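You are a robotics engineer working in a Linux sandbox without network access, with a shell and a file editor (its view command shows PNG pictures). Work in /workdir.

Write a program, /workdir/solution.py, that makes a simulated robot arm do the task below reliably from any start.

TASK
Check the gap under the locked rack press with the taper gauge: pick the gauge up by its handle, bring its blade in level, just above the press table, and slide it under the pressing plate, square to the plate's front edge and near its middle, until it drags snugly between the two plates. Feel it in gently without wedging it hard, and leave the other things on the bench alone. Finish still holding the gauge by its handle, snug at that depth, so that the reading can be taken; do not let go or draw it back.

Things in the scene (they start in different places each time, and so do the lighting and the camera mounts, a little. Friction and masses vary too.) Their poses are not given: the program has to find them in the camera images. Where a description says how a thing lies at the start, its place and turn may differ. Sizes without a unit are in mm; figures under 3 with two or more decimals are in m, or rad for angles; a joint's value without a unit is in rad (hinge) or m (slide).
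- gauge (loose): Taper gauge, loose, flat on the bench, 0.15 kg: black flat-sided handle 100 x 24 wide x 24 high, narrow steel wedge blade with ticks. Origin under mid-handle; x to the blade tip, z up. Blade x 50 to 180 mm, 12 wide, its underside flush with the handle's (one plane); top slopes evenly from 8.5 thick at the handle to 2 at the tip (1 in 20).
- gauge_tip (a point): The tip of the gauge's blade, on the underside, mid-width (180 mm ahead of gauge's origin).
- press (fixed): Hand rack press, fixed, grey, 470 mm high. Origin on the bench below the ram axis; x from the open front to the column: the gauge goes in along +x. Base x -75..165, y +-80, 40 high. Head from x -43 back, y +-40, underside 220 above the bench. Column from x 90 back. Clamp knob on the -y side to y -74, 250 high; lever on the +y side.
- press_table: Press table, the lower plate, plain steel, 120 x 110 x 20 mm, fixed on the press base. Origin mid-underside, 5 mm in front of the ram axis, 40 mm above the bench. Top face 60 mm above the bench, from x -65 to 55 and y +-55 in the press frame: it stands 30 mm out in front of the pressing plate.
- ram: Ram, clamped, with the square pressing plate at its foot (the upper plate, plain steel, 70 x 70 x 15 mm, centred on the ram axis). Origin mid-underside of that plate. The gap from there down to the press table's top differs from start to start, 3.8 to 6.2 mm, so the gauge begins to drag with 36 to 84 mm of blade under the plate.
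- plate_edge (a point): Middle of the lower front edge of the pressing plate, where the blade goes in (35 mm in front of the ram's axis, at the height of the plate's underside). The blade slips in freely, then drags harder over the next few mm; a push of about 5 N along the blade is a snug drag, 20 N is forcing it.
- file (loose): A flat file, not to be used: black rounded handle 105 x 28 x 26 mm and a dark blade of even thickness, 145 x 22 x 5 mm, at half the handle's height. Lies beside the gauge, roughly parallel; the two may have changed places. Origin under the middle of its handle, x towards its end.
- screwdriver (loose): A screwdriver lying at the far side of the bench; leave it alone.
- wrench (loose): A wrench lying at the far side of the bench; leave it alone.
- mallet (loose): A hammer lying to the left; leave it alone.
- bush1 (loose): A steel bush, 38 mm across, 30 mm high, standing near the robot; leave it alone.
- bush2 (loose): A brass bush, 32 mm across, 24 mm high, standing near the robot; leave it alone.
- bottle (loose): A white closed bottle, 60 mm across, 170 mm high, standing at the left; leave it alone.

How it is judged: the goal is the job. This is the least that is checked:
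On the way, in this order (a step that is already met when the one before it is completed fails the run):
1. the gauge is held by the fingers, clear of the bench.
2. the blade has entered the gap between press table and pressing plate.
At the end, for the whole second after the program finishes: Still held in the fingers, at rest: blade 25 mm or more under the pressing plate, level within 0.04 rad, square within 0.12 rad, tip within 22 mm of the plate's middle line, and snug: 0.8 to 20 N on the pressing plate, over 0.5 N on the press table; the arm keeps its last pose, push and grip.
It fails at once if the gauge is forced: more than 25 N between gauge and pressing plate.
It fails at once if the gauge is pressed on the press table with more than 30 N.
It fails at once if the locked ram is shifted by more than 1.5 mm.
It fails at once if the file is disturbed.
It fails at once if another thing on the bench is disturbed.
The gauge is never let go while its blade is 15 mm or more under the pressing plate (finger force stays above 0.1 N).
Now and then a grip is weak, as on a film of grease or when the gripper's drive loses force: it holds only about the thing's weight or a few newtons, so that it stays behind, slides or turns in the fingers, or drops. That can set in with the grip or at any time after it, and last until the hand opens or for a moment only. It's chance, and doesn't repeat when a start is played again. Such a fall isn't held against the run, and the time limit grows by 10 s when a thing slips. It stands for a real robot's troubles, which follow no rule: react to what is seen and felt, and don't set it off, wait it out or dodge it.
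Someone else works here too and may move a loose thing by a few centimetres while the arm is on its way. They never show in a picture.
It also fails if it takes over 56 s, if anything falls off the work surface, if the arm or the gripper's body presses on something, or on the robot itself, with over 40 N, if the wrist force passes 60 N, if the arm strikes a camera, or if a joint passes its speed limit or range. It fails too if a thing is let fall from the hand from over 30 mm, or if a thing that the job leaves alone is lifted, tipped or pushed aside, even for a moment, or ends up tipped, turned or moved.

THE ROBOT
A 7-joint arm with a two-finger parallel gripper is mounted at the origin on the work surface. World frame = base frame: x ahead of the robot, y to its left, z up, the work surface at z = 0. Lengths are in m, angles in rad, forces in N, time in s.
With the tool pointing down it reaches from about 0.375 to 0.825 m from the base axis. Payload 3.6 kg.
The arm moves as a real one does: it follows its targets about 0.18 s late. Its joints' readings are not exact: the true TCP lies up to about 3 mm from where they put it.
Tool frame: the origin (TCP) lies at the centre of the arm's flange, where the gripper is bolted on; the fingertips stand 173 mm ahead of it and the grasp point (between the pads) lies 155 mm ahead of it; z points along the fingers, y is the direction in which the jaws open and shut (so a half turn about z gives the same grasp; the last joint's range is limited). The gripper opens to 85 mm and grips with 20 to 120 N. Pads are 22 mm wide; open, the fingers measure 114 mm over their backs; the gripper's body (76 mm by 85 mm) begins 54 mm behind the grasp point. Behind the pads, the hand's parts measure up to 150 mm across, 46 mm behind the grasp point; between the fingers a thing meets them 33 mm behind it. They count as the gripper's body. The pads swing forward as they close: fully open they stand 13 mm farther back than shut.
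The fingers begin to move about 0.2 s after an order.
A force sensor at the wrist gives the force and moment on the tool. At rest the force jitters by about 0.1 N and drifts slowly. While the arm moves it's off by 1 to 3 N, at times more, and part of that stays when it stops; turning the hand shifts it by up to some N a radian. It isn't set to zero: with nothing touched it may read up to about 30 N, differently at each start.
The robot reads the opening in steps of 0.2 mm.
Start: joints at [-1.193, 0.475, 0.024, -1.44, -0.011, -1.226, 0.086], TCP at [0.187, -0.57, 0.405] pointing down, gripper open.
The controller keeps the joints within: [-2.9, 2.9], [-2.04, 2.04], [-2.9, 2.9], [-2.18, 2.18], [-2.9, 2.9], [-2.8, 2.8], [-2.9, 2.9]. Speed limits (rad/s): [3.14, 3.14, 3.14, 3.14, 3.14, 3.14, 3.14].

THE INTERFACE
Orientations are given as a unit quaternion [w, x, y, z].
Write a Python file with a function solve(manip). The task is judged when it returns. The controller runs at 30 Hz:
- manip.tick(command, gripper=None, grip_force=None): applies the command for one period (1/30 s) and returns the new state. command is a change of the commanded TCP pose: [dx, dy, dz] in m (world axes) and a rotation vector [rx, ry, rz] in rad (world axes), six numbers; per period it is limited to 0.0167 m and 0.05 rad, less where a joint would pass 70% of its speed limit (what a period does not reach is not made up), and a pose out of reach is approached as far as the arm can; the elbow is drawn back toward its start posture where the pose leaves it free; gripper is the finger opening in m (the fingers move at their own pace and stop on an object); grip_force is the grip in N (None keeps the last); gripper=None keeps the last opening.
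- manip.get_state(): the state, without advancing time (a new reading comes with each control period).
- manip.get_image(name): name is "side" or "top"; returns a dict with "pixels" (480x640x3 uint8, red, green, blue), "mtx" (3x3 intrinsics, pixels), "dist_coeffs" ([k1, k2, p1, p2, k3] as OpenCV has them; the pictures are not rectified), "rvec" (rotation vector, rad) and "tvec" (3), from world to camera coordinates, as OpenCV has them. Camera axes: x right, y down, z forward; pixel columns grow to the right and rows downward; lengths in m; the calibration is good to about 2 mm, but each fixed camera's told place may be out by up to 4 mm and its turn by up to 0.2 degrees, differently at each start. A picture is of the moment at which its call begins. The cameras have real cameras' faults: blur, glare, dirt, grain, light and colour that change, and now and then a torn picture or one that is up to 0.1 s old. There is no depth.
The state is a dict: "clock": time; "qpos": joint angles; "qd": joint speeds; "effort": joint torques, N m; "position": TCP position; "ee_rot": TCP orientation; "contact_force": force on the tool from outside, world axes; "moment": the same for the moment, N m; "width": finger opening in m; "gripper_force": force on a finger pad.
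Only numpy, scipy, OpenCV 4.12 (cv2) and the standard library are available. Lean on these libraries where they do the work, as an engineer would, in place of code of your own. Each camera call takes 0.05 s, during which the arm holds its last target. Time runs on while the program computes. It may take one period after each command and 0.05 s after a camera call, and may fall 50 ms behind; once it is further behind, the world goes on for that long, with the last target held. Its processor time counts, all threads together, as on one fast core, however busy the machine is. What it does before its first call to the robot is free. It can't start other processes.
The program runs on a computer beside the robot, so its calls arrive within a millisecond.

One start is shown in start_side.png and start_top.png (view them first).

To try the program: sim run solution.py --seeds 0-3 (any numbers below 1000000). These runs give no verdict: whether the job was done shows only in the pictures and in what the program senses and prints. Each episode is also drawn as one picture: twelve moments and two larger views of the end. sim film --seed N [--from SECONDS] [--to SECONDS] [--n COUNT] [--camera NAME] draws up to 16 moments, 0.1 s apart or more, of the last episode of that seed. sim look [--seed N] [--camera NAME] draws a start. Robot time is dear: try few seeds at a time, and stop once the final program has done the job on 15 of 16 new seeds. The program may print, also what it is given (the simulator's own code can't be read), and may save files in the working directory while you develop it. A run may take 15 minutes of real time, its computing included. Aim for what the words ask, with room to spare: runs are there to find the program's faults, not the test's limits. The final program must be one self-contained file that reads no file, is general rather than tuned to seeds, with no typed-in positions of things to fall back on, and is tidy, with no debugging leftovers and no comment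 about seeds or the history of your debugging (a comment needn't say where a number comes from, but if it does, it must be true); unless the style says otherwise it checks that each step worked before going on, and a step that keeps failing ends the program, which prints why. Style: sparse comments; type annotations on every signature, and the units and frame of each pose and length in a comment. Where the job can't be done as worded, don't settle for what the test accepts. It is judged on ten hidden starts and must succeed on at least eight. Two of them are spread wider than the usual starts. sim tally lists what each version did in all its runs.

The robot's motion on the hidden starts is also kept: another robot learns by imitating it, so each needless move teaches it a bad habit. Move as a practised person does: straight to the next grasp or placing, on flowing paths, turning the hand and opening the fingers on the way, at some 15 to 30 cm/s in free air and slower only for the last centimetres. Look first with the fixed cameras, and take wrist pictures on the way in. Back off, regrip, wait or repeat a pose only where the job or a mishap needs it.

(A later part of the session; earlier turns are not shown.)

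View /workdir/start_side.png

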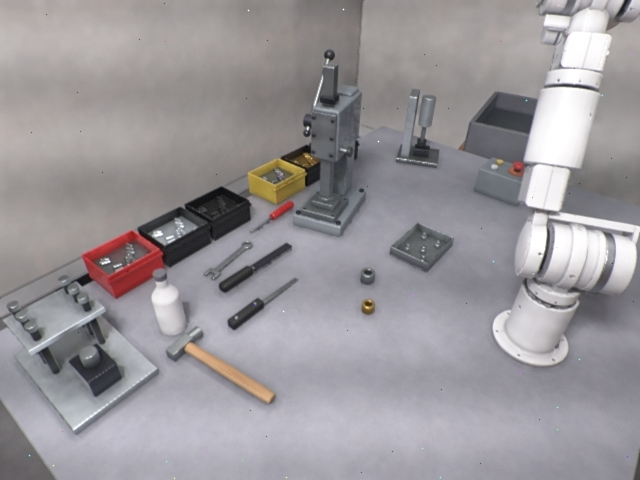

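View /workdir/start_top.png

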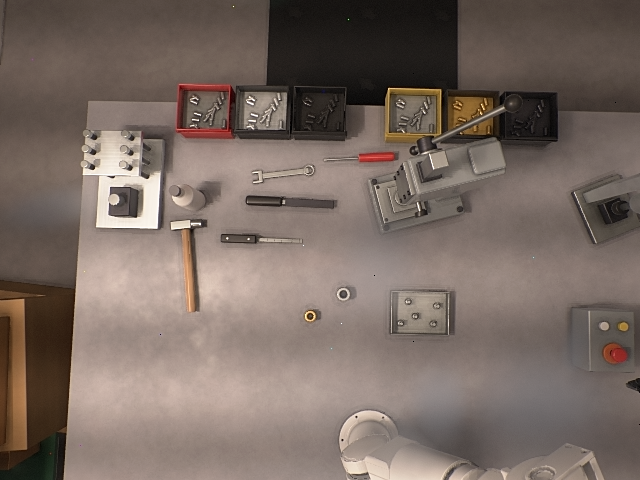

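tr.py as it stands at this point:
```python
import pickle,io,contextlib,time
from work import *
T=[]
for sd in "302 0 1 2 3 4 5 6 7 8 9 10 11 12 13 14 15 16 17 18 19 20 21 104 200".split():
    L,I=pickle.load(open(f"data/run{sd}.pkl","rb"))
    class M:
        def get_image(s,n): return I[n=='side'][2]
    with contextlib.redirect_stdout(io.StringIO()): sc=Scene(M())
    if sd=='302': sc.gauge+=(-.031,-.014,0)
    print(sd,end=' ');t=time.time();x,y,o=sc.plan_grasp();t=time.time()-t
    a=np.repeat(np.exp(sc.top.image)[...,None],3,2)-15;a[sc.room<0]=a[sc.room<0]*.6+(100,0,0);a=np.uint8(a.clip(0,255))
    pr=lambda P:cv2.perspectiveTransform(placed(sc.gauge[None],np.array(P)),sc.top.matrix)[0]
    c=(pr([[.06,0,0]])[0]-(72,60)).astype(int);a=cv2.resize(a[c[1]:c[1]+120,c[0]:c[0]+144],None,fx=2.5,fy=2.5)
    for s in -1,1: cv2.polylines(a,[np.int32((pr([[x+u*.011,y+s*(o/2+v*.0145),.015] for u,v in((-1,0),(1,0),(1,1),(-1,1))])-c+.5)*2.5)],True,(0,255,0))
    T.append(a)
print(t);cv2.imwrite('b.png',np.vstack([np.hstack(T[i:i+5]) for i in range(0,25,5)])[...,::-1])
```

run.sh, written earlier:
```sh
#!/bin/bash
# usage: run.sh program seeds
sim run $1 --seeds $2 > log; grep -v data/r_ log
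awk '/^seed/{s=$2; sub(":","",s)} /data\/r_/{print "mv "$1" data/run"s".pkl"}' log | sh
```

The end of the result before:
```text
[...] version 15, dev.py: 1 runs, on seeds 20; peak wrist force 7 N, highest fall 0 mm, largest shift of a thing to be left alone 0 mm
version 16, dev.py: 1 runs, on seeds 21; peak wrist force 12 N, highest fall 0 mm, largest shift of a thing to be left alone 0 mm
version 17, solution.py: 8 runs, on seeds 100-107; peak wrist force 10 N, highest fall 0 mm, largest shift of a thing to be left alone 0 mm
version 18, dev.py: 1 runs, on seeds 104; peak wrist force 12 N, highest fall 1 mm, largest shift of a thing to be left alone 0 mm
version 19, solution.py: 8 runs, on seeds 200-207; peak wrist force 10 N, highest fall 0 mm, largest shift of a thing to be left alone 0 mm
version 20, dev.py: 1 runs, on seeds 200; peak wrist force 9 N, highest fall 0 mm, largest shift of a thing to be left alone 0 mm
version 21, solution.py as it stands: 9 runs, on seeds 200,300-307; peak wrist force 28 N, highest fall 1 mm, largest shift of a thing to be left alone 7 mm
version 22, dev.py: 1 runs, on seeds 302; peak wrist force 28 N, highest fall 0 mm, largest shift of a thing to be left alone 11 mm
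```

```bash
cd /workdir && sed -n 286,580p work.py
```

```text
def find_gauge(views: Sequence[View], centre: Array, radius: float, yaw: float | None) -> Sighting:
    """The likeliest flat-lying gauge within `radius` [m] of `centre` (x, y) [m, world].

    If `yaw` [rad] is given, the blade is known to point within a quarter turn of it.
    """
    sightings = []
    for view in views:
        rough = [fit_gauge(view, bar - (0, 0, flip)) for bar in dark_bars(view, centre, radius, 14)
                 for flip in (0, np.pi) if yaw is None or np.cos(bar[2] - flip - yaw) >= 0]
        rough.sort(key=lambda r: -r[1])
        sightings += [sight_gauge(views, view, near, 0.0) for near, _ in rough[:6]]
    return max(sightings, key=Sighting.merit)


def room_map(view: View, gauge: Array, press: Array) -> Array:
    """Per pixel of the top view, the signed distance [m] to things other than the gauge (flat poses)."""

    def box(pose: Array, x0: float, x1: float, half_width: float) -> Array:
        """Pixel mask of a rectangle [m, frame of the flat pose]."""
        corners = np.column_stack([(x0, x1, x1, x0), half_width * np.array([-1, -1, 1, 1]), [0.01] * 4])
        pixels = np.int32(np.rint(cv2.perspectiveTransform(placed(pose[None], corners), view.matrix)))
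        return cv2.fillPoly(np.zeros(view.image.shape, np.uint8), pixels, 1) > 0

    contrast = np.abs(view.smooth - cv2.medianBlur(np.uint8(view.smooth * 45 + 0.5), 41) / 45)
    detail = cv2.blur(np.abs(view.smooth - cv2.blur(view.smooth, (7, 7))), (5, 5))
    things = (contrast > 0.4) | (detail > 0.008 + 2 * np.median(detail))
    things &= contrast > np.maximum(0.04, 0.3 * cv2.dilate(contrast, None, iterations=4))
    _, labels = cv2.connectedComponents(cv2.morphologyEx(np.uint8(things), cv2.MORPH_CLOSE, None))
    area = np.bincount(labels.ravel())
    at_gauge = np.bincount(labels.ravel(), box(gauge, -0.08, 0.2, 0.04).ravel()) > 0.8 * area  # with its shadow
    things = (labels > 0) & ((area > 12) & ~at_gauge)[labels] & ~box(gauge, -0.056, 0.186, 0.018)
    things |= box(press, BASE_FRONT_X, PRESS_HEAD_X[1], BASE_HALF_WIDTH)
    outside, inside = (cv2.distanceTransform(np.uint8(mask), cv2.DIST_L2, 5) for mask in (~things, things))
    return (outside - inside) * np.float32(view.eye[2] / view.focal_length)


def behind_fingers(points: Array, eye: Array) -> Array:
    """Whether the fingers hide `points` from `eye`, both [m, level gauge's axes, origin under the TCP]."""
    hidden = np.zeros(points.shape[:-1], bool)
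    for face in (-0.02, 0.02):
        share = (face - points[..., 0]) / (eye[0] - points[..., 0])
        _, y, z = np.moveaxis(points + share[..., None] * (eye - points), -1, 0)
        hidden |= (share > 0) & (np.abs(y) < np.interp(z, (0.0, 0.03, 0.055), (0.03, 0.04, 0.08), left=0))
    return hidden


def tilt_fits(view: View, background: Array, hand: Array, hold_x: float, tilts: Array) -> Array:
    """Fit of the held gauge at each tilt [rad, tip down]; `hand` is the TCP's x, y, z [m, world], yaw.

    It is held at `hold_x` [m, gauge frame]. Both tail and blade count, as either may be hard to see.
    """
    turn = Rotation.from_euler("z", hand[3]).as_matrix()
    origin = hand[:3] - GRASP_HEIGHT * UP
    eye = (view.eye - origin) @ turn
    pivot = 0.65 * HANDLE_HEIGHT * UP  # middle of the pads' hold above the gauge's underside [m]
    errors = np.array(list(product(np.linspace(-0.004, 0.004, 4), repeat=3)))  # [m, world]

    def tilted(points: Array) -> Array:
        """`points` [m, gauge frame] for every tilt [m, level frame with its origin under the TCP]."""
        levers = points.reshape(-1, 3) - (hold_x, 0, 0) - pivot
        return levers @ Rotation.from_euler("y", -tilts[:, None]).as_matrix() + pivot

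    def guesses(points: Array) -> Array:
        """`points` [m, gauge frame] for every error and tilt [m, world]."""
        return np.concatenate(tilted(points) @ turn.T + origin + errors[:, None, None])

    tail = gauge_score(view, guesses(gauge_probes(eye, (-0.046, -0.022))), TAIL_WEIGHTS)
    lines = np.array([[(x, y, 0.003) for x in np.linspace(0.08, 0.172, 20)] for y in (-0.013, 0, 0.013)])
    ridges = []
    for image in (view.smooth, view.smooth - background):  # a stripe that is there now and was not before
        right, middle, left = np.split(view.sample(image, guesses(lines)), 3, axis=1)
        ridges.append(middle - np.clip(middle, np.minimum(left, right), np.maximum(left, right)))
    ridge = np.clip(0, np.minimum(*ridges), np.maximum(*ridges)).reshape(len(errors), len(tilts), -1)
    blade = np.abs(np.mean(np.tanh(ridge / 0.1) * ~behind_fingers(tilted(lines[1]), eye), axis=2))
    return (tail.reshape(blade.shape) + 0.6 * blade).max(axis=0)


def heading(yaw: float) -> Array:
    """Level unit vector [world] at `yaw` [rad]."""
    return np.array([np.cos(yaw), np.sin(yaw), 0.0])


def wrapped(angle: float) -> float:
    """`angle` [rad] within half a turn of zero."""
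    return (angle + np.pi) % (2 * np.pi) - np.pi


class Scene:
    """What the cameras know: the flat poses of `press` and `gauge`, and where the bench is bare."""

    def __init__(self, manip: Any) -> None:
        self.manip = manip
        for _ in range(4):
            shots = [manip.get_image(name) for name in CAMERAS]
            press = find_press([View(shot, np.zeros(3)) for shot in shots])
            print("press", press.fits.round(2), press.poses[0].round(3))  #DBG
            if press.fits.min() >= PRESS_FIT:
                break
        if press.fits.max() < PRESS_FIT:
            raise StepFailed("the press is not to be seen")
        self.bias = {name: np.zeros(3) for name in CAMERAS}
        self.press = self.agree_on(press, PRESS_FIT)
        self.gauge, self.rise = np.zeros(3), 0.0
        if not self.seek_gauge(SEARCH_CENTRE, SEARCH_RADIUS, None):
            raise StepFailed("the gauge is not to be seen")
        self.top, self.side = (View(shot, self.bias[name]) for name, shot in zip(CAMERAS, shots))
        self.room = room_map(self.top, self.gauge, self.press)

    def view(self, name: str) -> View:
        return View(self.manip.get_image(name), self.bias[name])

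    def agree_on(self, sighting: Sighting, least: float) -> Array:
        """Merge into one flat pose and shift the cameras to it, so that either can be used alone."""
        agreed = sighting.merged(least)
        for name, pose, fit in zip(CAMERAS, sighting.poses, sighting.fits):
            if fit >= least:
                self.bias[name][:2] += (pose - agreed)[:2]
        return agreed

    def seek_gauge(self, centre: Array, radius: float, yaw: float | None) -> bool:
        """Look for the gauge within `radius` [m] of `centre` [m, world], about at `yaw` [rad]."""
        for _ in range(3):
            views = [self.view(name) for name in CAMERAS]
            gauge = find_gauge(views, centre, radius, yaw)
            flat = gauge.merged(GAUGE_FIT)
            x, y, _ = self.in_press_frame(flat * (1, 1, 0) + TIP_X * heading(flat[2]))
            if x > BASE_FRONT_X - 0.005 and abs(y) < BASE_HALF_WIDTH + 0.02:
                # It may be propped on the base or on the table, and the side view alone would misplace it.
                propped = [sight_gauge(views, view, flat, rise) for view in views for rise in (0.18, 0.29)]
                gauge = max([gauge, *propped], key=Sighting.merit)
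                print("propped", gauge.rise, gauge.fits.round(2))  #DBG
                if (gauge.fits[0] if yaw is None else gauge.fits.min()) < GLANCE_FIT:
                    continue
            print("seek", gauge.merged(GAUGE_FIT).round(3), gauge.fits.round(2))  #DBG
            if gauge.fits.max() >= GAUGE_FIT:
                self.gauge, self.rise = self.agree_on(gauge, GAUGE_FIT), gauge.rise
                return True
        return False

    def gauge_moved(self, in_sight: bool) -> bool:
        """Glance at the gauge and note if it lies elsewhere; unless `in_sight`, fingers may hide it."""
        for name in ("side", "top", "side"):
            view = self.view(name)
            old, old_fit = fit_gauge(view, self.gauge, self.rise)
            new, new_fit = comb_for_gauge(view, self.gauge, 0.07, self.rise)
            pose, fit = (new, new_fit) if new_fit > max(old_fit + 0.05, GLANCE_FIT) else (old, old_fit)
            print("glance", name, ((pose - self.gauge) * 1e3).round(), round(fit, 2))  #DBG
            stayed = np.hypot(*(pose - self.gauge)[:2]) < 0.005 and abs(wrapped(pose[2] - self.gauge[2])) < 0.12
            if not stayed and fit >= (GLANCE_FIT if in_sight else GAUGE_FIT):
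                self.gauge = pose
                return True
            if not in_sight or (stayed and fit >= 0.75 * GLANCE_FIT):
                return False
        raise Mishap("the gauge is no longer where it was seen")

    def gauge_tilted(self, hand: Array, hold_x: float) -> bool:
        """Whether the gauge, held at `hold_x` [m, its frame] by `hand` (see tilt_fits), is plainly tipped."""
        tilts = np.arange(0, 0.8, 0.04)  # [rad]
        fits = tilt_fits(self.view("side"), self.side.smooth, hand, hold_x, tilts)
        print("tilt", round(fits[tilts > 0.18].max() - fits[tilts < 0.1].max(), 2))  #DBG
        return bool(fits[tilts > 0.18].max() > fits[tilts < 0.1].max() + 0.14)

    def in_press_frame(self, points: Array) -> Array:
        """Points [m, world] as [m, press frame]."""
        return (points - (*self.press[:2], 0)) @ Rotation.from_euler("z", self.press[2]).as_matrix()

    def plan_grasp(self) -> tuple[float, float, float]:
        """Grasp x, y [m, gauge frame] and opening [m] least likely to touch the handle or a neighbour."""
        plans = np.array(list(product(np.arange(-0.015, 0.021, 0.005), np.linspace(-0.006, 0.006, 13),
                                      np.linspace(0.038, OPENING, 5))))
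        x, y, opening = plans.T[:, :, None]
        along, side = np.array(list(product((-1, 0, 1), (-1, 1)))).T
        backs = np.stack(np.broadcast_arrays(
            x + along * PAD_WIDTH / 2, y + side * (opening / 2 + FINGER_THICKNESS), 0.015), axis=-1)
        outer = self.top.sample(self.room, placed(self.gauge[None], backs.reshape(-1, 3)).reshape(backs.shape))
        inner = (opening - HANDLE_WIDTH) / 2 + side * y
        risk = sum(ndtr(-gaps.reshape(-1, 3, 2).min(axis=1) / AIM_ERROR).sum(axis=1) for gaps in (outer, inner))
        best = np.argmin(risk + 0.2 * np.abs(plans - (0, 0, OPENING)).sum(axis=1))
        print("grasp", (plans[best] * 1e3).round(), "room", round(outer[best].min() * 1e3))  #DBG
        return tuple(plans[best])

    def bare_spot(self, tip: Array, yaw: float) -> Array:
        """Flat pose to lay the gauge at, dragging its tip least from `tip` [m, world] and `yaw`."""
        outline = np.array([(x - TIP_X, y, 0.01) for x in np.arange(-0.05, 0.195, 0.01)
                            for y in np.linspace(-1, 1, 7) * (0.04 if abs(x) < 0.035 else 0.012)])
        start = np.append(tip[:2], yaw)

        def bareness(tips: Array) -> Array:
            room = self.top.sample(self.room, placed(tips, outline))
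            covered = np.interp(room, (0.005, 0.025), (1, 0)).mean(axis=1)
            return -4 * covered - np.linalg.norm((tips - start) * (1, 1, 0.04), axis=1)

        best, _ = climb(bareness, start, (0.02, 0.02, 0.12))
        return best - TIP_X * heading(best[2])


# ---------------------------------------------------------------- motion

def spline(controls: Array, count: int) -> Array:
    """`count` points of the clamped B-spline on `controls`, which run along the first axis."""
    degree = min(3, len(controls) - 1)
    knots = np.r_[[0] * degree, np.linspace(0, 1, len(controls) - degree + 1), [1] * degree]
    return BSpline(knots, controls, degree)(np.linspace(0, 1, count))


class Arm:
    """The arm with its tool pointing down, steered by TCP position and the gauge's yaw."""

    def __init__(self, manip: Any) -> None:
        self.manip = manip
        self.state = manip.get_state()
        self.target = self.position  # commanded TCP [m, world]
        self.velocity = np.zeros(3)  # of the target [m/s, world]
        self.rotation = Rotation.from_quat(self.state["ee_rot"], scalar_first=True)  # commanded [world]
        self.yaw = float(self.rotation.as_euler("xyz")[2])  # where a held blade points [rad, world]
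        self.half_turns = 0  # of the tool's x axis from that
        self.hold_x, self.opening = 0.0, OPENING  # of the grasp [m, gauge frame], and to go with it [m]
        self.pick_up = np.zeros(3)  # TCP x, y [m, world] and yaw [rad] of the grasp
        self.wrenches: deque[Array] = deque(maxlen=30)
        self.trail: deque[Array] = deque(maxlen=7)  # measured (x, y, z [m, world], yaw [rad])

    @property
    def position(self) -> Array:
        """Measured TCP [m, world]."""
        return np.array(self.state["position"], float)

    @property
    def overhang(self) -> float:
        """How far the held gauge's tip lies ahead of the TCP [m, along the blade]."""
        return TIP_X - self.hold_x

    def wrench(self, count: int) -> Array:
        """Median of the last `count` readings: rows force [N] and moment [N m], world axes."""
        return np.median(list(self.wrenches)[-count:], axis=0)

    def load(self, free: Array, count: int) -> tuple[float, float, float]:
        """Beyond the wrench `free`: force back along the blade and up [N], moment tip down [N m]."""
        force, moment = self.wrench(count) - free
        yaw = self.trail[-1][3]
        return -force @ heading(yaw), force[2], moment @ heading(yaw + np.pi / 2)

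    def bumped(self, free: Array) -> bool:
        return bool(np.linalg.norm((self.wrench(1) - free)[0]) > BUMP_FORCE)

    def step(self, target: Array, opening: float | None = None, grip: float | None = None) -> None:
        """One period towards TCP `target` [m, world], with finger `opening` [m] and `grip` [N]."""
        goal = Rotation.from_euler("xz", [np.pi, self.yaw + np.pi * self.half_turns])
        shift, turn = target - self.target, (goal * self.rotation.inv()).as_rotvec()
        shift /= max(1.0, np.linalg.norm(shift) / 0.015)
        turn /= max(1.0, np.linalg.norm(turn) / 0.045)
        self.state = self.manip.tick(np.r_[shift, turn], opening, grip)
        self.target, self.velocity = self.target + shift, shift / PERIOD
        self.rotation = Rotation.from_rotvec(turn) * self.rotation
        self.wrenches.append(np.array([self.state["contact_force"], self.state["moment"]]))
        tool_yaw = Rotation.from_quat(self.state["ee_rot"], scalar_first=True).as_euler("xyz")[2]
        self.trail.append(np.append(self.position, tool_yaw - np.pi * self.half_turns))

    def hold(self, seconds: float, opening: float | None = None) -> None:
        for _ in range(round(seconds / PERIOD)):
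            self.step(self.target, opening)

    def halt(self) -> None:
        """Take back the way that the lagging arm has still to go, but for a braking distance."""
        lead = self.target - self.position
        stop = self.position + lead * np.interp(np.linalg.norm(lead), (0.015, 0.045), (0, 0.5))
        while np.linalg.norm(stop - self.target) > 1e-6:
            self.step(stop)
        self.hold(0.2)

    def choose_turn(self, stations: Sequence[Array], spare: float) -> None:
        """Of the two grasps, take the nearer that leaves the last joint `spare` [rad] at each flat pose."""
        tool_yaw = self.yaw + np.pi * self.half_turns
        # With the tool down, the last joint follows the arm's bearing less the tool's yaw.
        offset = self.state["qpos"][6] - np.arctan2(self.target[1], self.target[0])
        first = stations[0][2]

        def cost(half_turns: int) -> float:
            turn = wrapped(first + np.pi * half_turns - tool_yaw)
            joint = max(abs(offset + np.arctan2(y, x) - turn - wrapped(yaw - first)) for x, y, yaw in stations)
            return abs(turn) + 100 * (joint > LAST_JOINT_RANGE - spare)

        self.half_turns = min((0, 1), key=cost)
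        self.yaw = tool_yaw - np.pi * self.half_turns

    def glide(self, controls: Sequence[Array], yaw: float, last_speed: float = 0.02,
              opening: float | None = None) -> Iterator[float]:
        """Flow along the spline on TCP `controls` [m, world], turning to `yaw` [rad] on the way.

        Arrives at `last_speed` [m/s] and `opening` [m]. Yields the distance still to go [m] each period.
        """
        pace = float(np.linalg.norm(self.velocity))
        lead_in = [self.target + 0.1 * self.velocity] if pace > 0.03 else []
        points = spline(np.array([self.target, *lead_in, *controls]), 200)
        along = np.r_[0, np.cumsum(np.linalg.norm(np.diff(points, axis=0), axis=1) + 1e-9)]
        total, done = along[-1], 0.0
```

```bash
cd /workdir && python3 - <<'E'
s=open('work.py').read()
old="""    things = (labels > 0) & ((area > 12) & ~at_gauge)[labels] & ~box(gauge, -0.056, 0.186, 0.018)
"""
new="""    plain = (area > 12) & (np.bincount(labels.ravel(), contrast.ravel() > 0.15) > 3)
    things = (labels > 0) & (plain & ~at_gauge)[labels] & ~box(gauge, -0.056, 0.186, 0.018)
"""
assert old in s
open('work.py','w').write(s.replace(old,new))
E
python3 tr.py | paste - - -
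```

View /workdir/b.png

```text
302 grasp [20.  6. 47.] room 5	0 grasp [ 0.  0. 50.] room 94	1 grasp [ 0.  0. 50.] room 56
2 grasp [ 0.  0. 50.] room 52	3 grasp [ 0.  0. 50.] room 43	4 grasp [ 0.  0. 50.] room 25
5 grasp [ 0.  0. 50.] room 74	6 grasp [ 0.  0. 50.] room 40	7 grasp [ 0.  0. 50.] room 49
8 grasp [ 0.  0. 50.] room 35	9 grasp [ 0.  0. 50.] room 26	10 grasp [ 0.  0. 50.] room 98
11 grasp [-15.  -3.  47.] room 5	12 grasp [ 0.  0. 50.] room 82	13 grasp [ 0.  0. 50.] room 77
14 grasp [ 0.  0. 50.] room 23	15 grasp [ 0.  0. 50.] room 74	16 grasp [ 0.  0. 50.] room 39
17 grasp [ 5.  5. 50.] room 7	18 grasp [ 0.  0. 50.] room 49	19 grasp [ 0.  0. 50.] room 32
20 grasp [ 0.  0. 50.] room 66	21 grasp [ 0.  0. 50.] room 16	104 grasp [ 0.  0. 50.] room 47
200 grasp [ 0.  0. 50.] room 78	0.0009655952453613281
```

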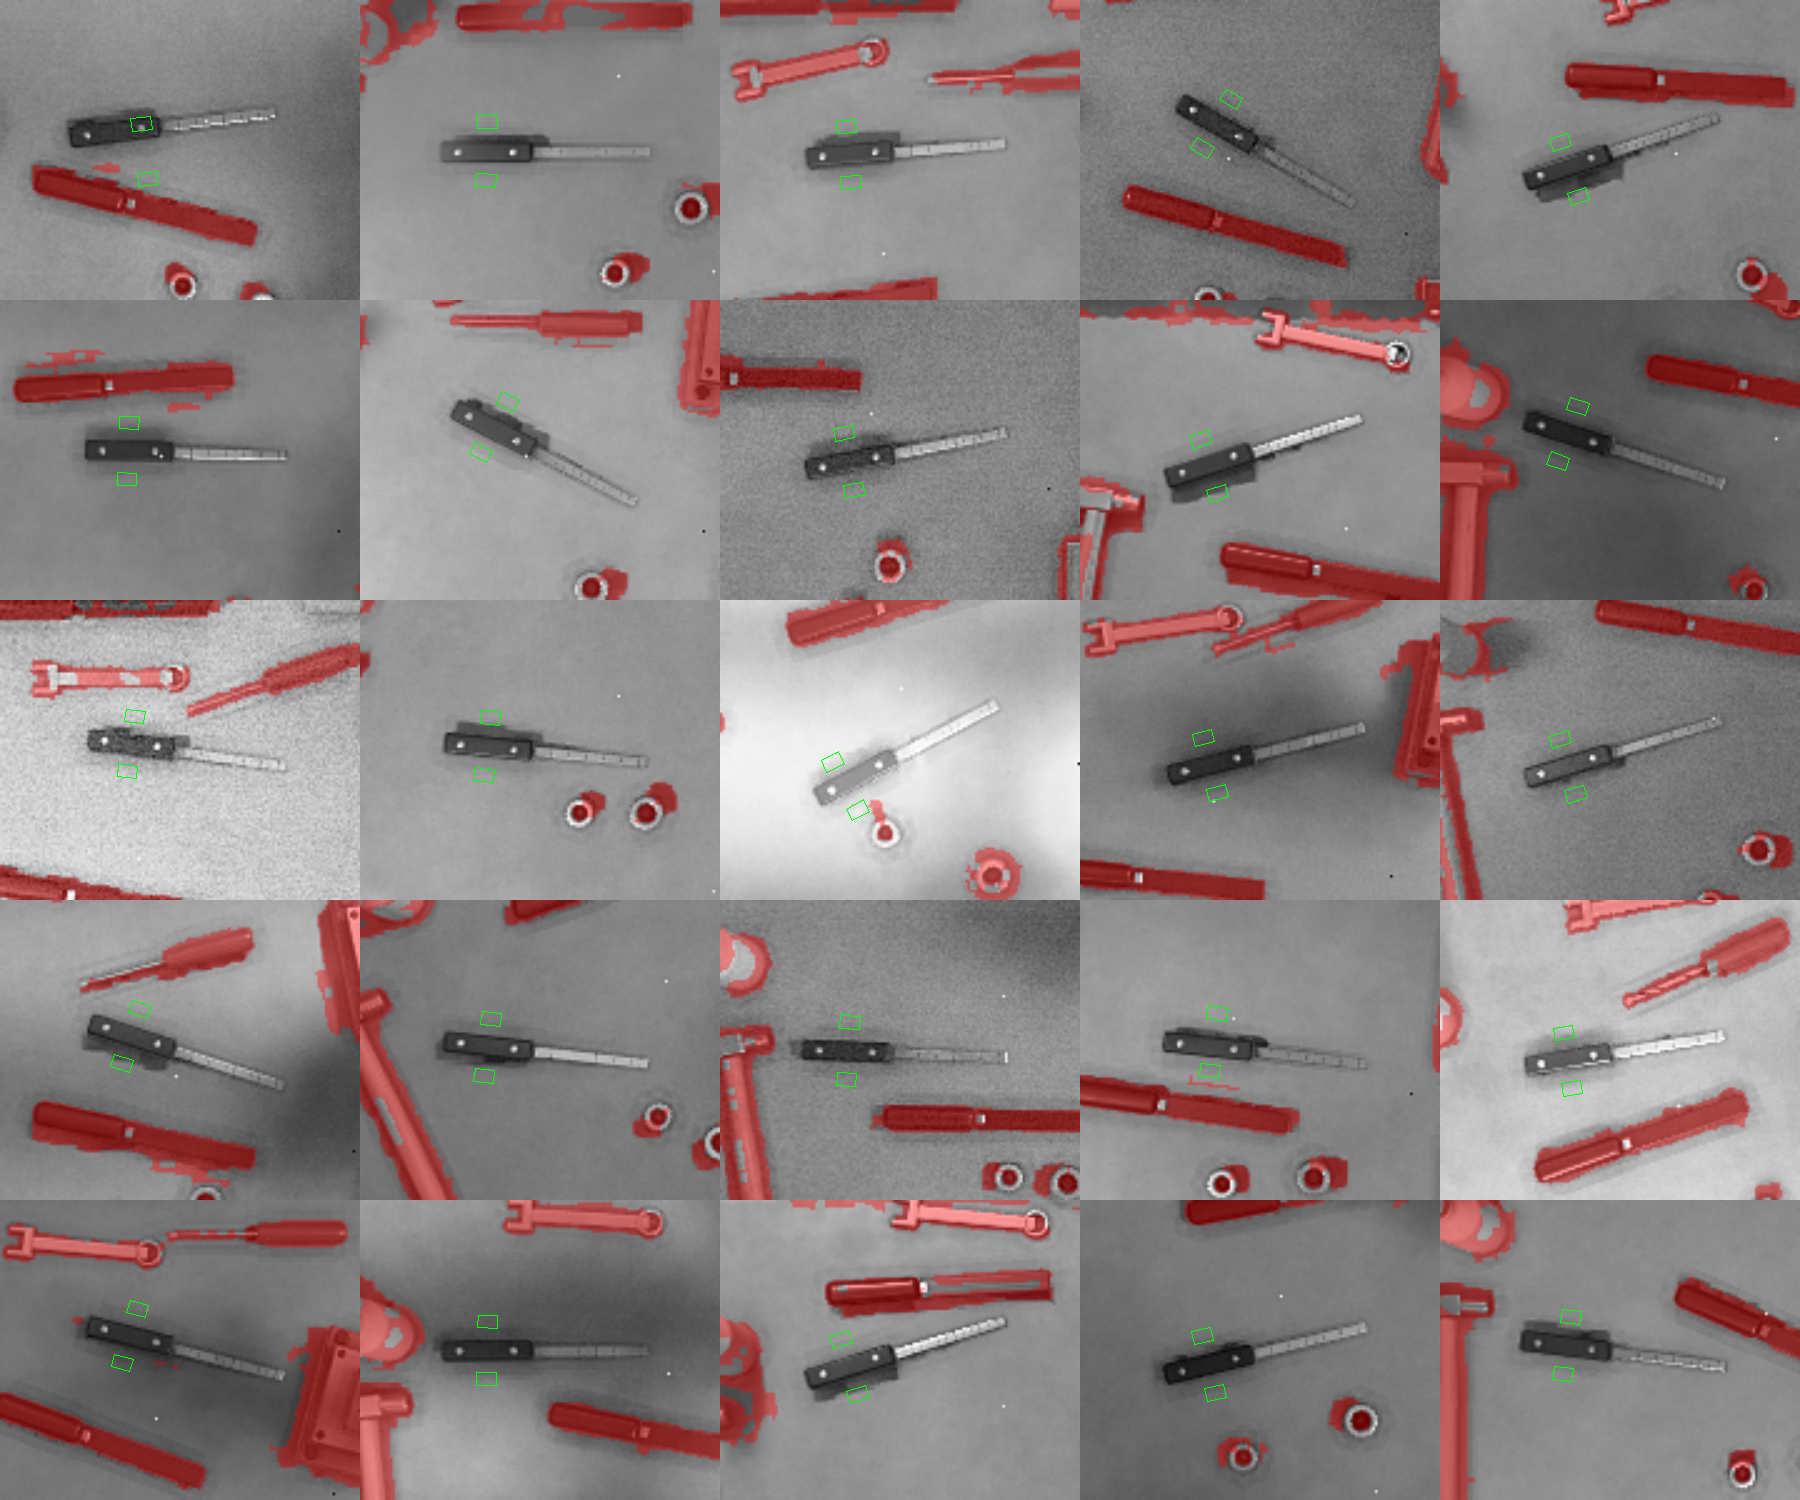

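```bash
cd /workdir && python3 - <<'E'
import pickle,io,contextlib
from work import *
for sd in "17 302 4 11".split():
    L,I=pickle.load(open(f"data/run{sd}.pkl","rb"))
    view=View(I[0][2],np.zeros(3))
    class M:
        def get_image(s,n): return I[n=='side'][2]
    with contextlib.redirect_stdout(io.StringIO()): sc=Scene(M())
    view=sc.top
    contrast = np.abs(view.smooth - cv2.medianBlur(np.uint8(view.smooth * 45 + 0.5), 41) / 45)
    n,lab,st,cen=cv2.connectedComponentsWithStats(np.uint8(sc.room<0))
    g=cv2.perspectiveTransform(placed(sc.gauge[None],np.zeros((1,3))),view.matrix)[0,0]
    for i in range(1,n):
        if np.hypot(*(cen[i]-g))<60: print(sd,st[i],contrast[lab==i].max().round(3),contrast[lab==i].mean().round(3))
E
grep -n "plain" work.py
```

```text
17 [ 236  268   94   24 1038] 1.413 0.635
17 [285 268  21   6  27] 0.269 0.205
17 [296 304  14  11 107] 1.789 0.774
302 [ 234  263   90   33 1013] 1.216 0.635
302 [258 262  11   4  31] 0.43 0.335
4 [ 244  203   89   21 1035] 1.053 0.495
4 [306 224  13   4  39] 0.231 0.153
11 [290 290  10  16  75] 0.617 0.23
316:    plain = (area > 12) & (np.bincount(labels.ravel(), contrast.ravel() > 0.15) > 3)
317:    things = (labels > 0) & (plain & ~at_gauge)[labels] & ~box(gauge, -0.056, 0.186, 0.018)
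443:        """Whether the gauge, held at `hold_x` [m, its frame] by `hand` (see tilt_fits), is plainly tipped."""
```

```bash
cd /workdir && python3 - <<'E'
s=open('work.py').read()
old="""    plain = (area > 12) & (np.bincount(labels.ravel(), contrast.ravel() > 0.15) > 3)
    things = (labels > 0) & (plain & ~at_gauge)[labels] & ~box(gauge, -0.056, 0.186, 0.018)
"""
new="""    things = (labels > 0) & ((area > 12) & ~at_gauge)[labels] & ~box(gauge, -0.056, 0.186, 0.018)
    small = np.uint8(things & (area < 150)[labels] & (contrast > 0.4))
    things |= cv2.dilate(small, None, iterations=3) > 0  # of a bush, only the bore may show
"""
assert old in s
s=s.replace(old,new).replace("0.5), 41) / 45","0.5), 71) / 45")
open('work.py','w').write(s)
E
python3 tr.py | paste - - -
```

View /workdir/b.png

```text
302 grasp [20.  6. 47.] room 5	0 grasp [ 0.  0. 50.] room 94	1 grasp [ 0.  0. 50.] room 56
2 grasp [ 0.  0. 50.] room 52	3 grasp [ 0.  0. 50.] room 43	4 grasp [10. -6. 50.] room 7
5 grasp [ 0.  0. 50.] room 74	6 grasp [ 0.  0. 50.] room 40	7 grasp [ 0.  0. 50.] room 49
8 grasp [ 0.  0. 50.] room 35	9 grasp [ 0.  0. 50.] room 26	10 grasp [ 0.  0. 50.] room 88
11 grasp [-15.  -3.  47.] room 5	12 grasp [ 0.  0. 50.] room 82	13 grasp [ 0.  0. 50.] room 77
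14 grasp [ 0.  0. 50.] room 23	15 grasp [ 0.  0. 50.] room 74	16 grasp [ 0.  0. 50.] room 39
17 grasp [ 0.  0. 50.] room 16	18 grasp [ 0.  0. 50.] room 40	19 grasp [ 0.  0. 50.] room 39
20 grasp [ 0.  1. 50.] room 11	21 grasp [ 0.  0. 50.] room 16	104 grasp [ 0.  0. 50.] room 42
200 grasp [ 0.  0. 50.] room 78	0.0008759498596191406
```

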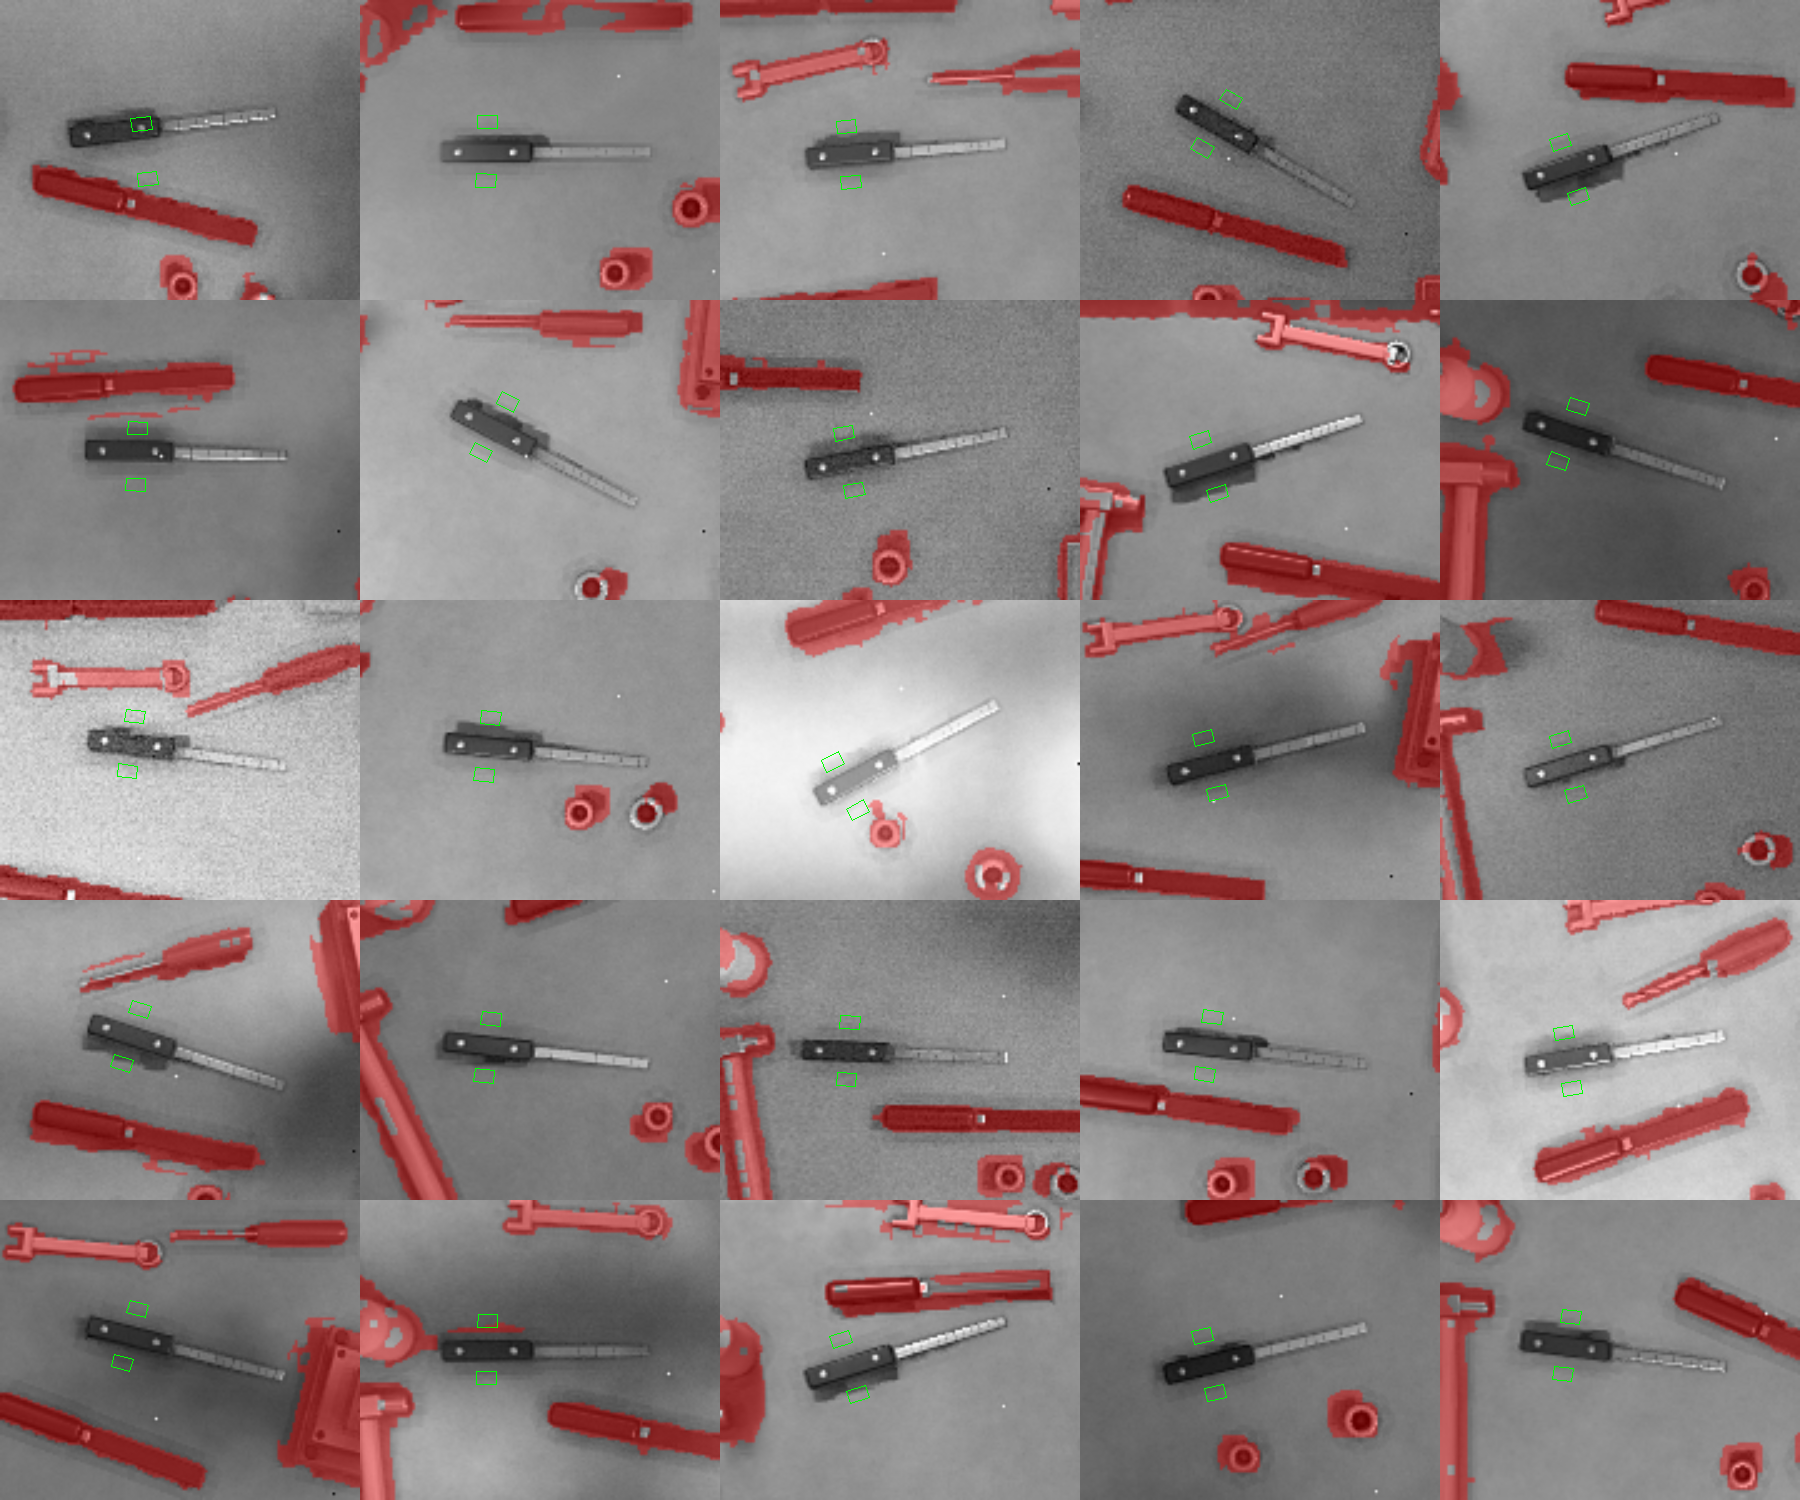

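```bash
cd /workdir && python3 - <<'E'
s=open('work.py').read()
old="""    _, labels = cv2.connectedComponents(cv2.morphologyEx(np.uint8(things), cv2.MORPH_CLOSE, None))
"""
new="""    closed = cv2.morphologyEx(np.uint8(things), cv2.MORPH_CLOSE, None)
    _, labels = cv2.connectedComponents(cv2.morphologyEx(closed, cv2.MORPH_OPEN, None))
"""
assert old in s
s=s.replace(old,new).replace("0.5), 71) / 45","0.5), 55) / 45").replace("area < 150","area < 200")
open('work.py','w').write(s)
E
python3 tr.py | paste - - -
```

View /workdir/b.png

```text
302 grasp [20.  6. 47.] room 5	0 grasp [ 0.  0. 50.] room 94	1 grasp [ 0.  0. 50.] room 57
2 grasp [ 0.  0. 50.] room 52	3 grasp [ 0.  0. 50.] room 45	4 grasp [ 0.  0. 50.] room 25
5 grasp [ 0.  0. 50.] room 74	6 grasp [ 0.  0. 50.] room 41	7 grasp [ 0.  0. 50.] room 49
8 grasp [ 0.  0. 50.] room 35	9 grasp [ 0.  0. 50.] room 26	10 grasp [ 0.  0. 50.] room 88
11 grasp [-15.   4.  50.] room 8	12 grasp [ 0.  0. 50.] room 82	13 grasp [ 0.  0. 50.] room 77
14 grasp [ 0.  0. 50.] room 19	15 grasp [ 0.  0. 50.] room 74	16 grasp [ 0.  0. 50.] room 41
17 grasp [ 0.  0. 50.] room 16	18 grasp [ 0.  0. 50.] room 49	19 grasp [ 0.  0. 50.] room 39
20 grasp [ 0.  1. 50.] room 11	21 grasp [ 0.  0. 50.] room 16	104 grasp [ 0.  0. 50.] room 42
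200 grasp [ 0.  0. 50.] room 78	0.0010755062103271484
```

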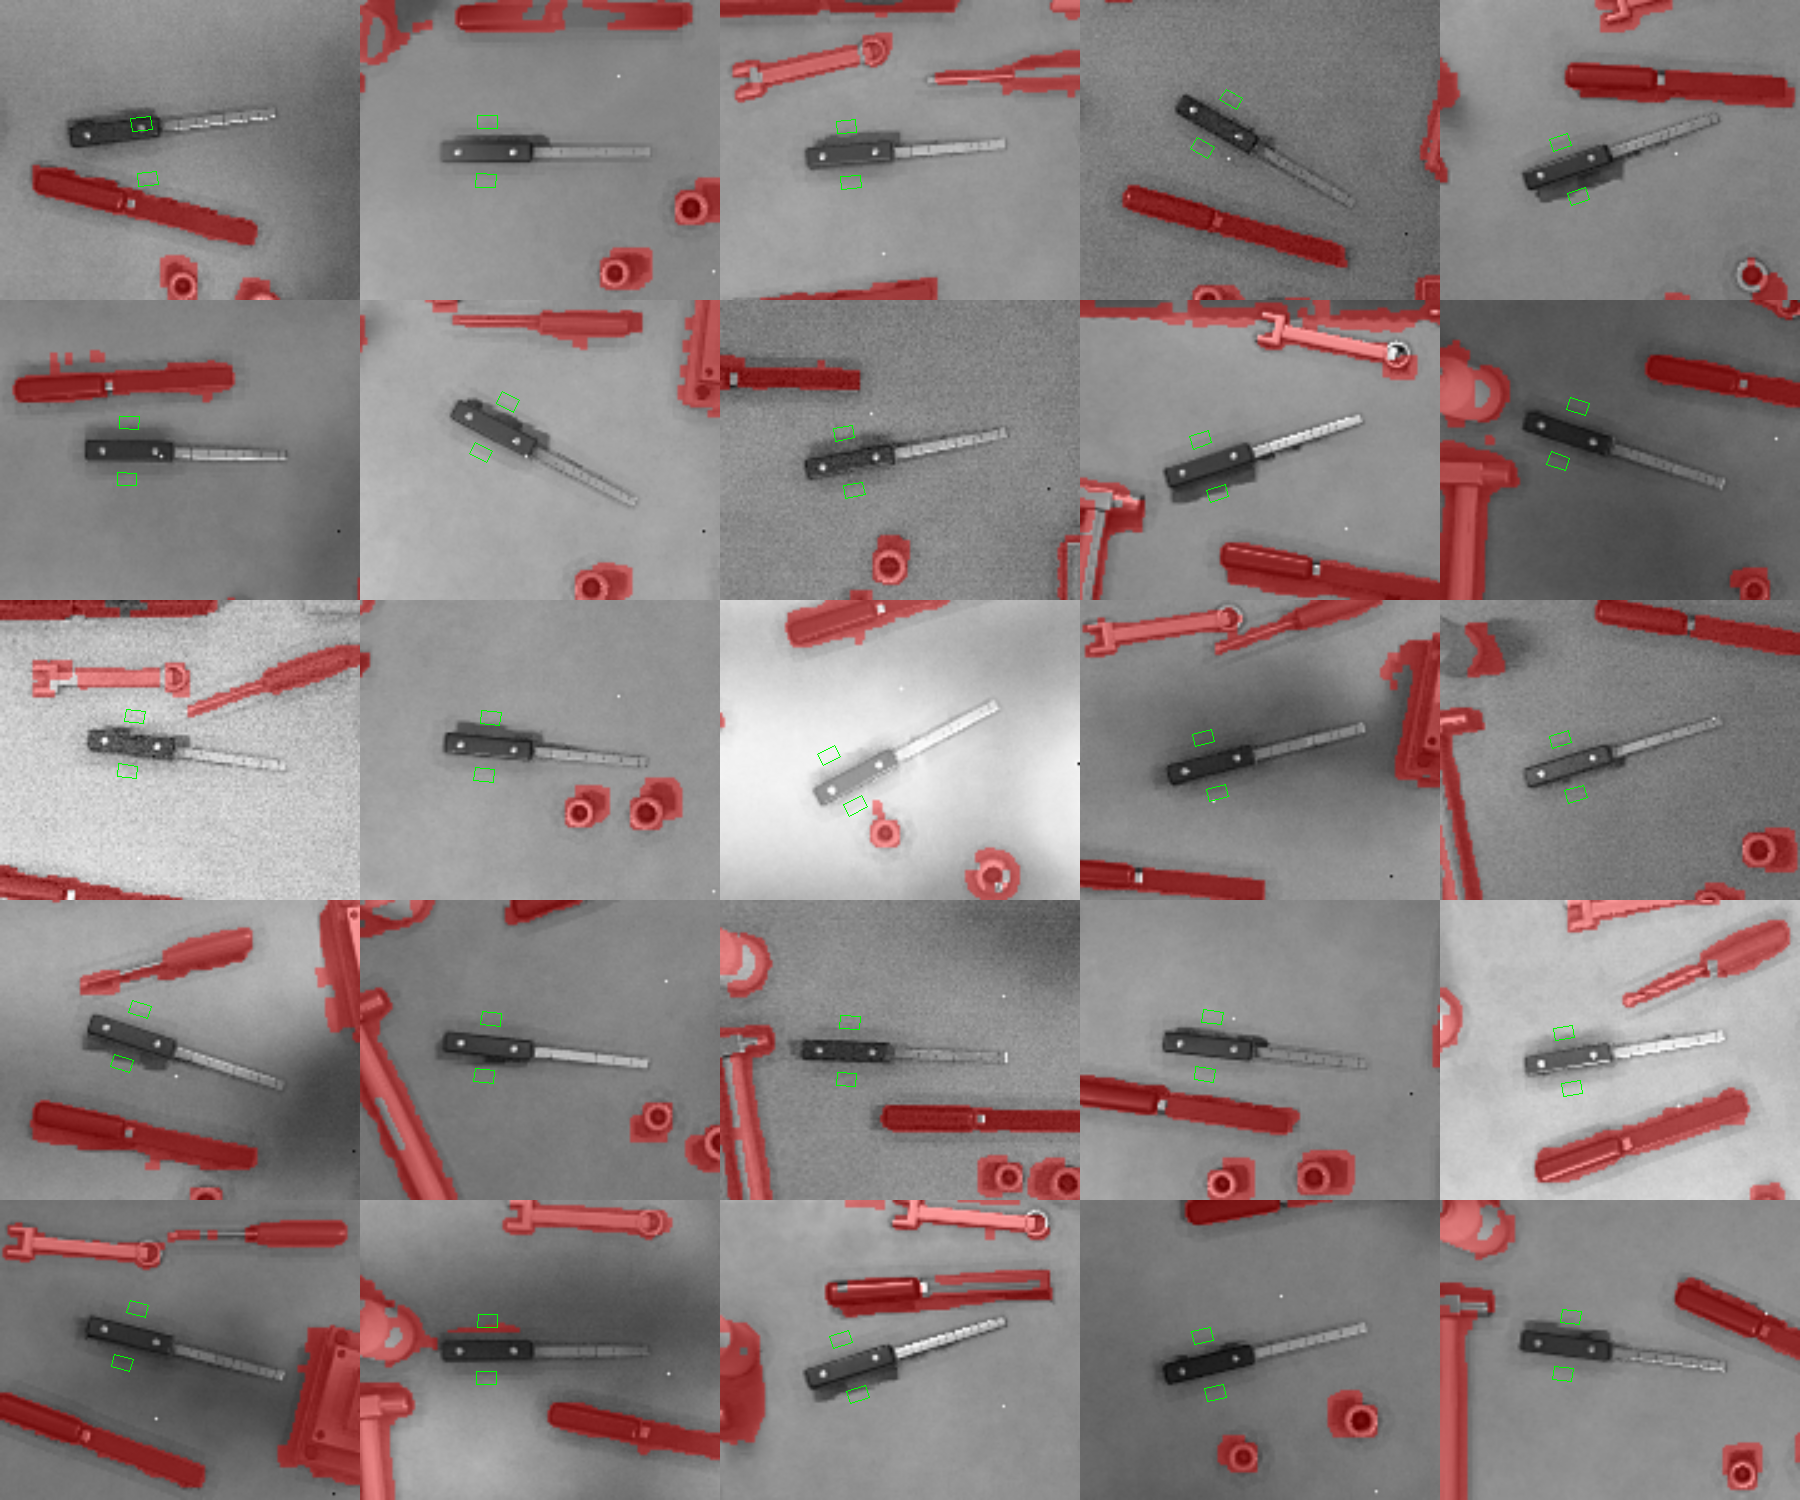

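```bash
cd /workdir && cat work.py logtail.py > dev.py; ./run.sh dev.py 302,11; sim tally | tail -1
```

```text
seed 302: ran (13.67 s, 0.36 s of it while the program computed)
  peaks (forces smoothed over 0.04 s; joint_speed as a share of its limit): {'wrist_N': 8.38, 'joint_speed': 0.27}; upsets: ['gauge was moved 35 mm at 3.7 s']
  printed:
    press [0.63 0.67] [ 0.632 -0.139 -1.518]
    seek [ 0.547  0.266 -1.476] [0.91 0.91]
    grasp [ 0.  0. 50.] room 12
    room 0.234 0.388
    glance side [-31. -15.   0.] 0.83
    grasp [20.  5. 44.] room 5
    glance side [0. 0. 0.] 0.83
      t 6.56 due True hang 0.033 tilt -0.14
      t 7.08 due True hang 0.020 tilt -0.35
      t 7.46 due False hang -0.040 tilt -0.35
    touch -0.2
    Snug at about 45 mm, pushing 6.4 N.
    lift -0.93
seed 11: ran (13.1 s, 0.33 s of it while the program computed)
  peaks (forces smoothed over 0.04 s; joint_speed as a share of its limit): {'wrist_N': 5.94, 'joint_speed': 0.22}
  printed:
    press [0.57 0.64] [ 0.585 -0.159 -1.828]
    seek [ 0.454  0.242 -1.109] [0.87 0.78]
    grasp [-15.   4.  50.] room 8
    room 0.238 0.374
    glance side [ 1.  0. 20.] 0.81
    glance side [ 1.  0. 52.] 0.39
      t 6.07 due True hang 0.051 tilt -0.05
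      t 6.85 due True hang 0.061 tilt -0.42
    touch -0.08
    Snug at about 43 mm, pushing 5.5 N.
    lift -0.27
seed 11 drawn, picture: /workdir/pics/film_70_11.png
seed 302 drawn, picture: /workdir/pics/film_70_302.png
2 run
version 23, dev.py: 2 runs, on seeds 11,302; peak wrist force 8 N, highest fall 0 mm, largest shift of a thing to be left alone 0 mm
```

View /workdir/pics/film_70_302.png

```bash
cd /workdir && cat work.py logtail.py > dev.py; echo "FAULT=('carry',25,9999,0.0240);HIDE=False" >> dev.py; ./run.sh dev.py 22; sim tally | tail -1
```

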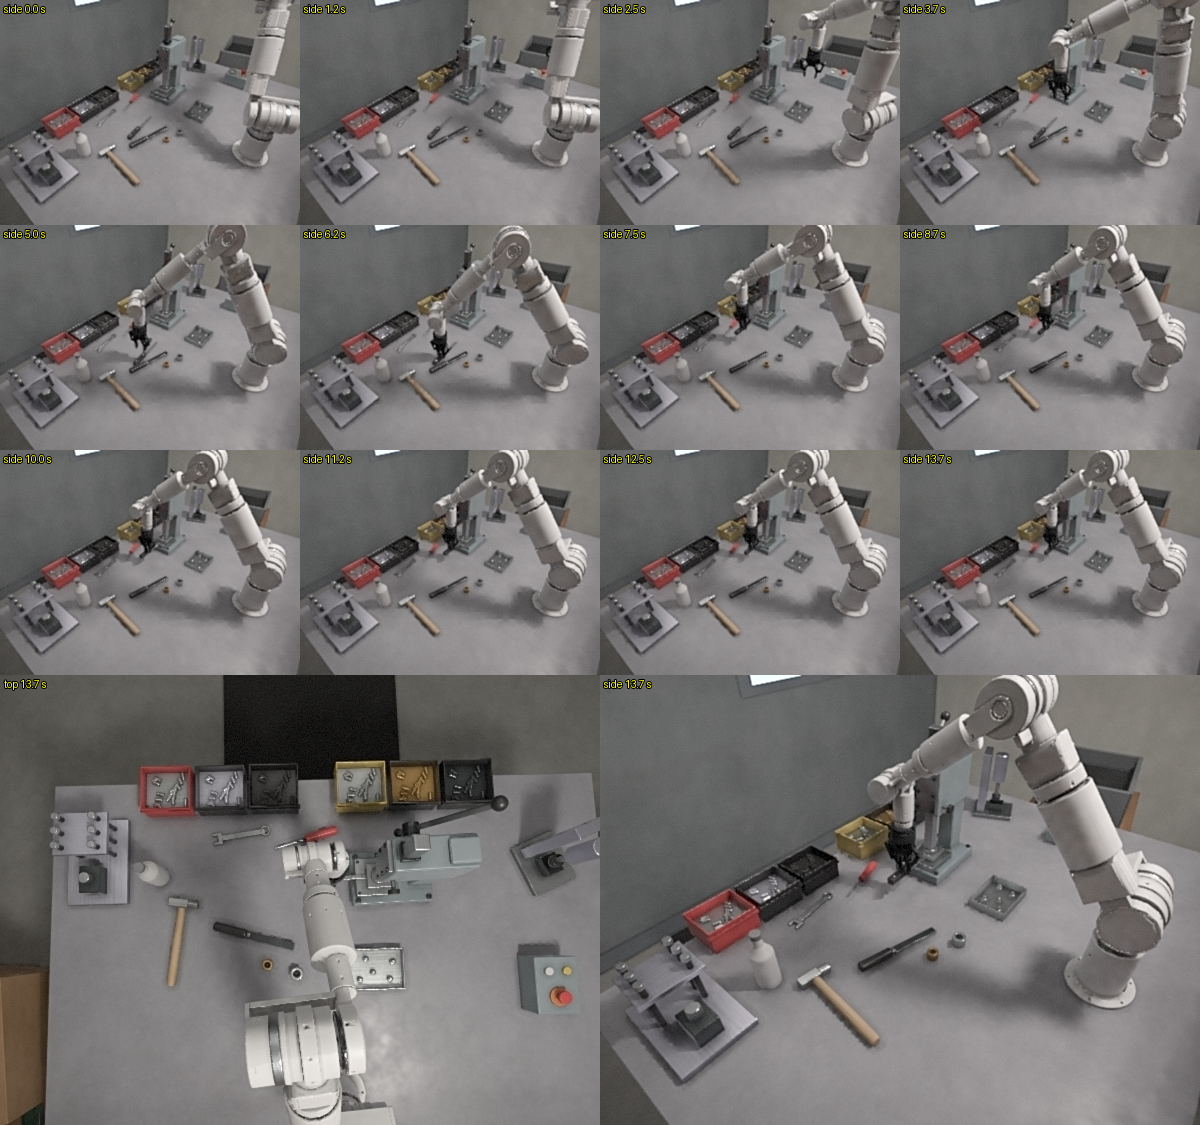

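```text
seed 22: ran (14.61 s, 1.41 s of it while the program computed)
  peaks (forces smoothed over 0.04 s; joint_speed as a share of its limit): {'wrist_N': 17.2, 'joint_speed': 0.32}
  printed:
    press [0.67 0.64] [ 0.579 -0.108 -1.474]
    seek [ 0.649  0.281 -1.83 ] [0.9  0.93]
    grasp [ 0.  0. 50.] room 63
    room 0.18 0.382
    glance side [0. 0. 0.] 0.92
    glance side [0. 0. 0.] 0.92
      t 6.42 due True hang 0.044 tilt -0.6
      t 6.70 due False hang -0.015 tilt -0.65
    FAULT on 6.7
    Mishap at 7.0 s: the grip gave way.
    lay [ 0.616  0.204 -1.663]
    seek [ 0.626  0.196 -1.782] [0.41 0.61]
    seek [ 0.626  0.198 -1.785] [0.48 0.6 ]
    seek [ 0.626  0.196 -1.785] [0.33 0.61]
    seek [ 0.626  0.197 -1.782] [0.5  0.61]
    seek [ 0.627  0.197 -1.786] [0.48 0.61]
    seek [ 0.627  0.197 -1.786] [0.58 0.61]
    Giving up: the gauge cannot be found again.
seed 22 drawn, picture: /workdir/pics/film_71_22.png
1 run
version 24, dev.py: 1 runs, on seeds 22; peak wrist force 17 N, highest fall 50 mm, largest shift of a thing to be left alone 0 mm
```

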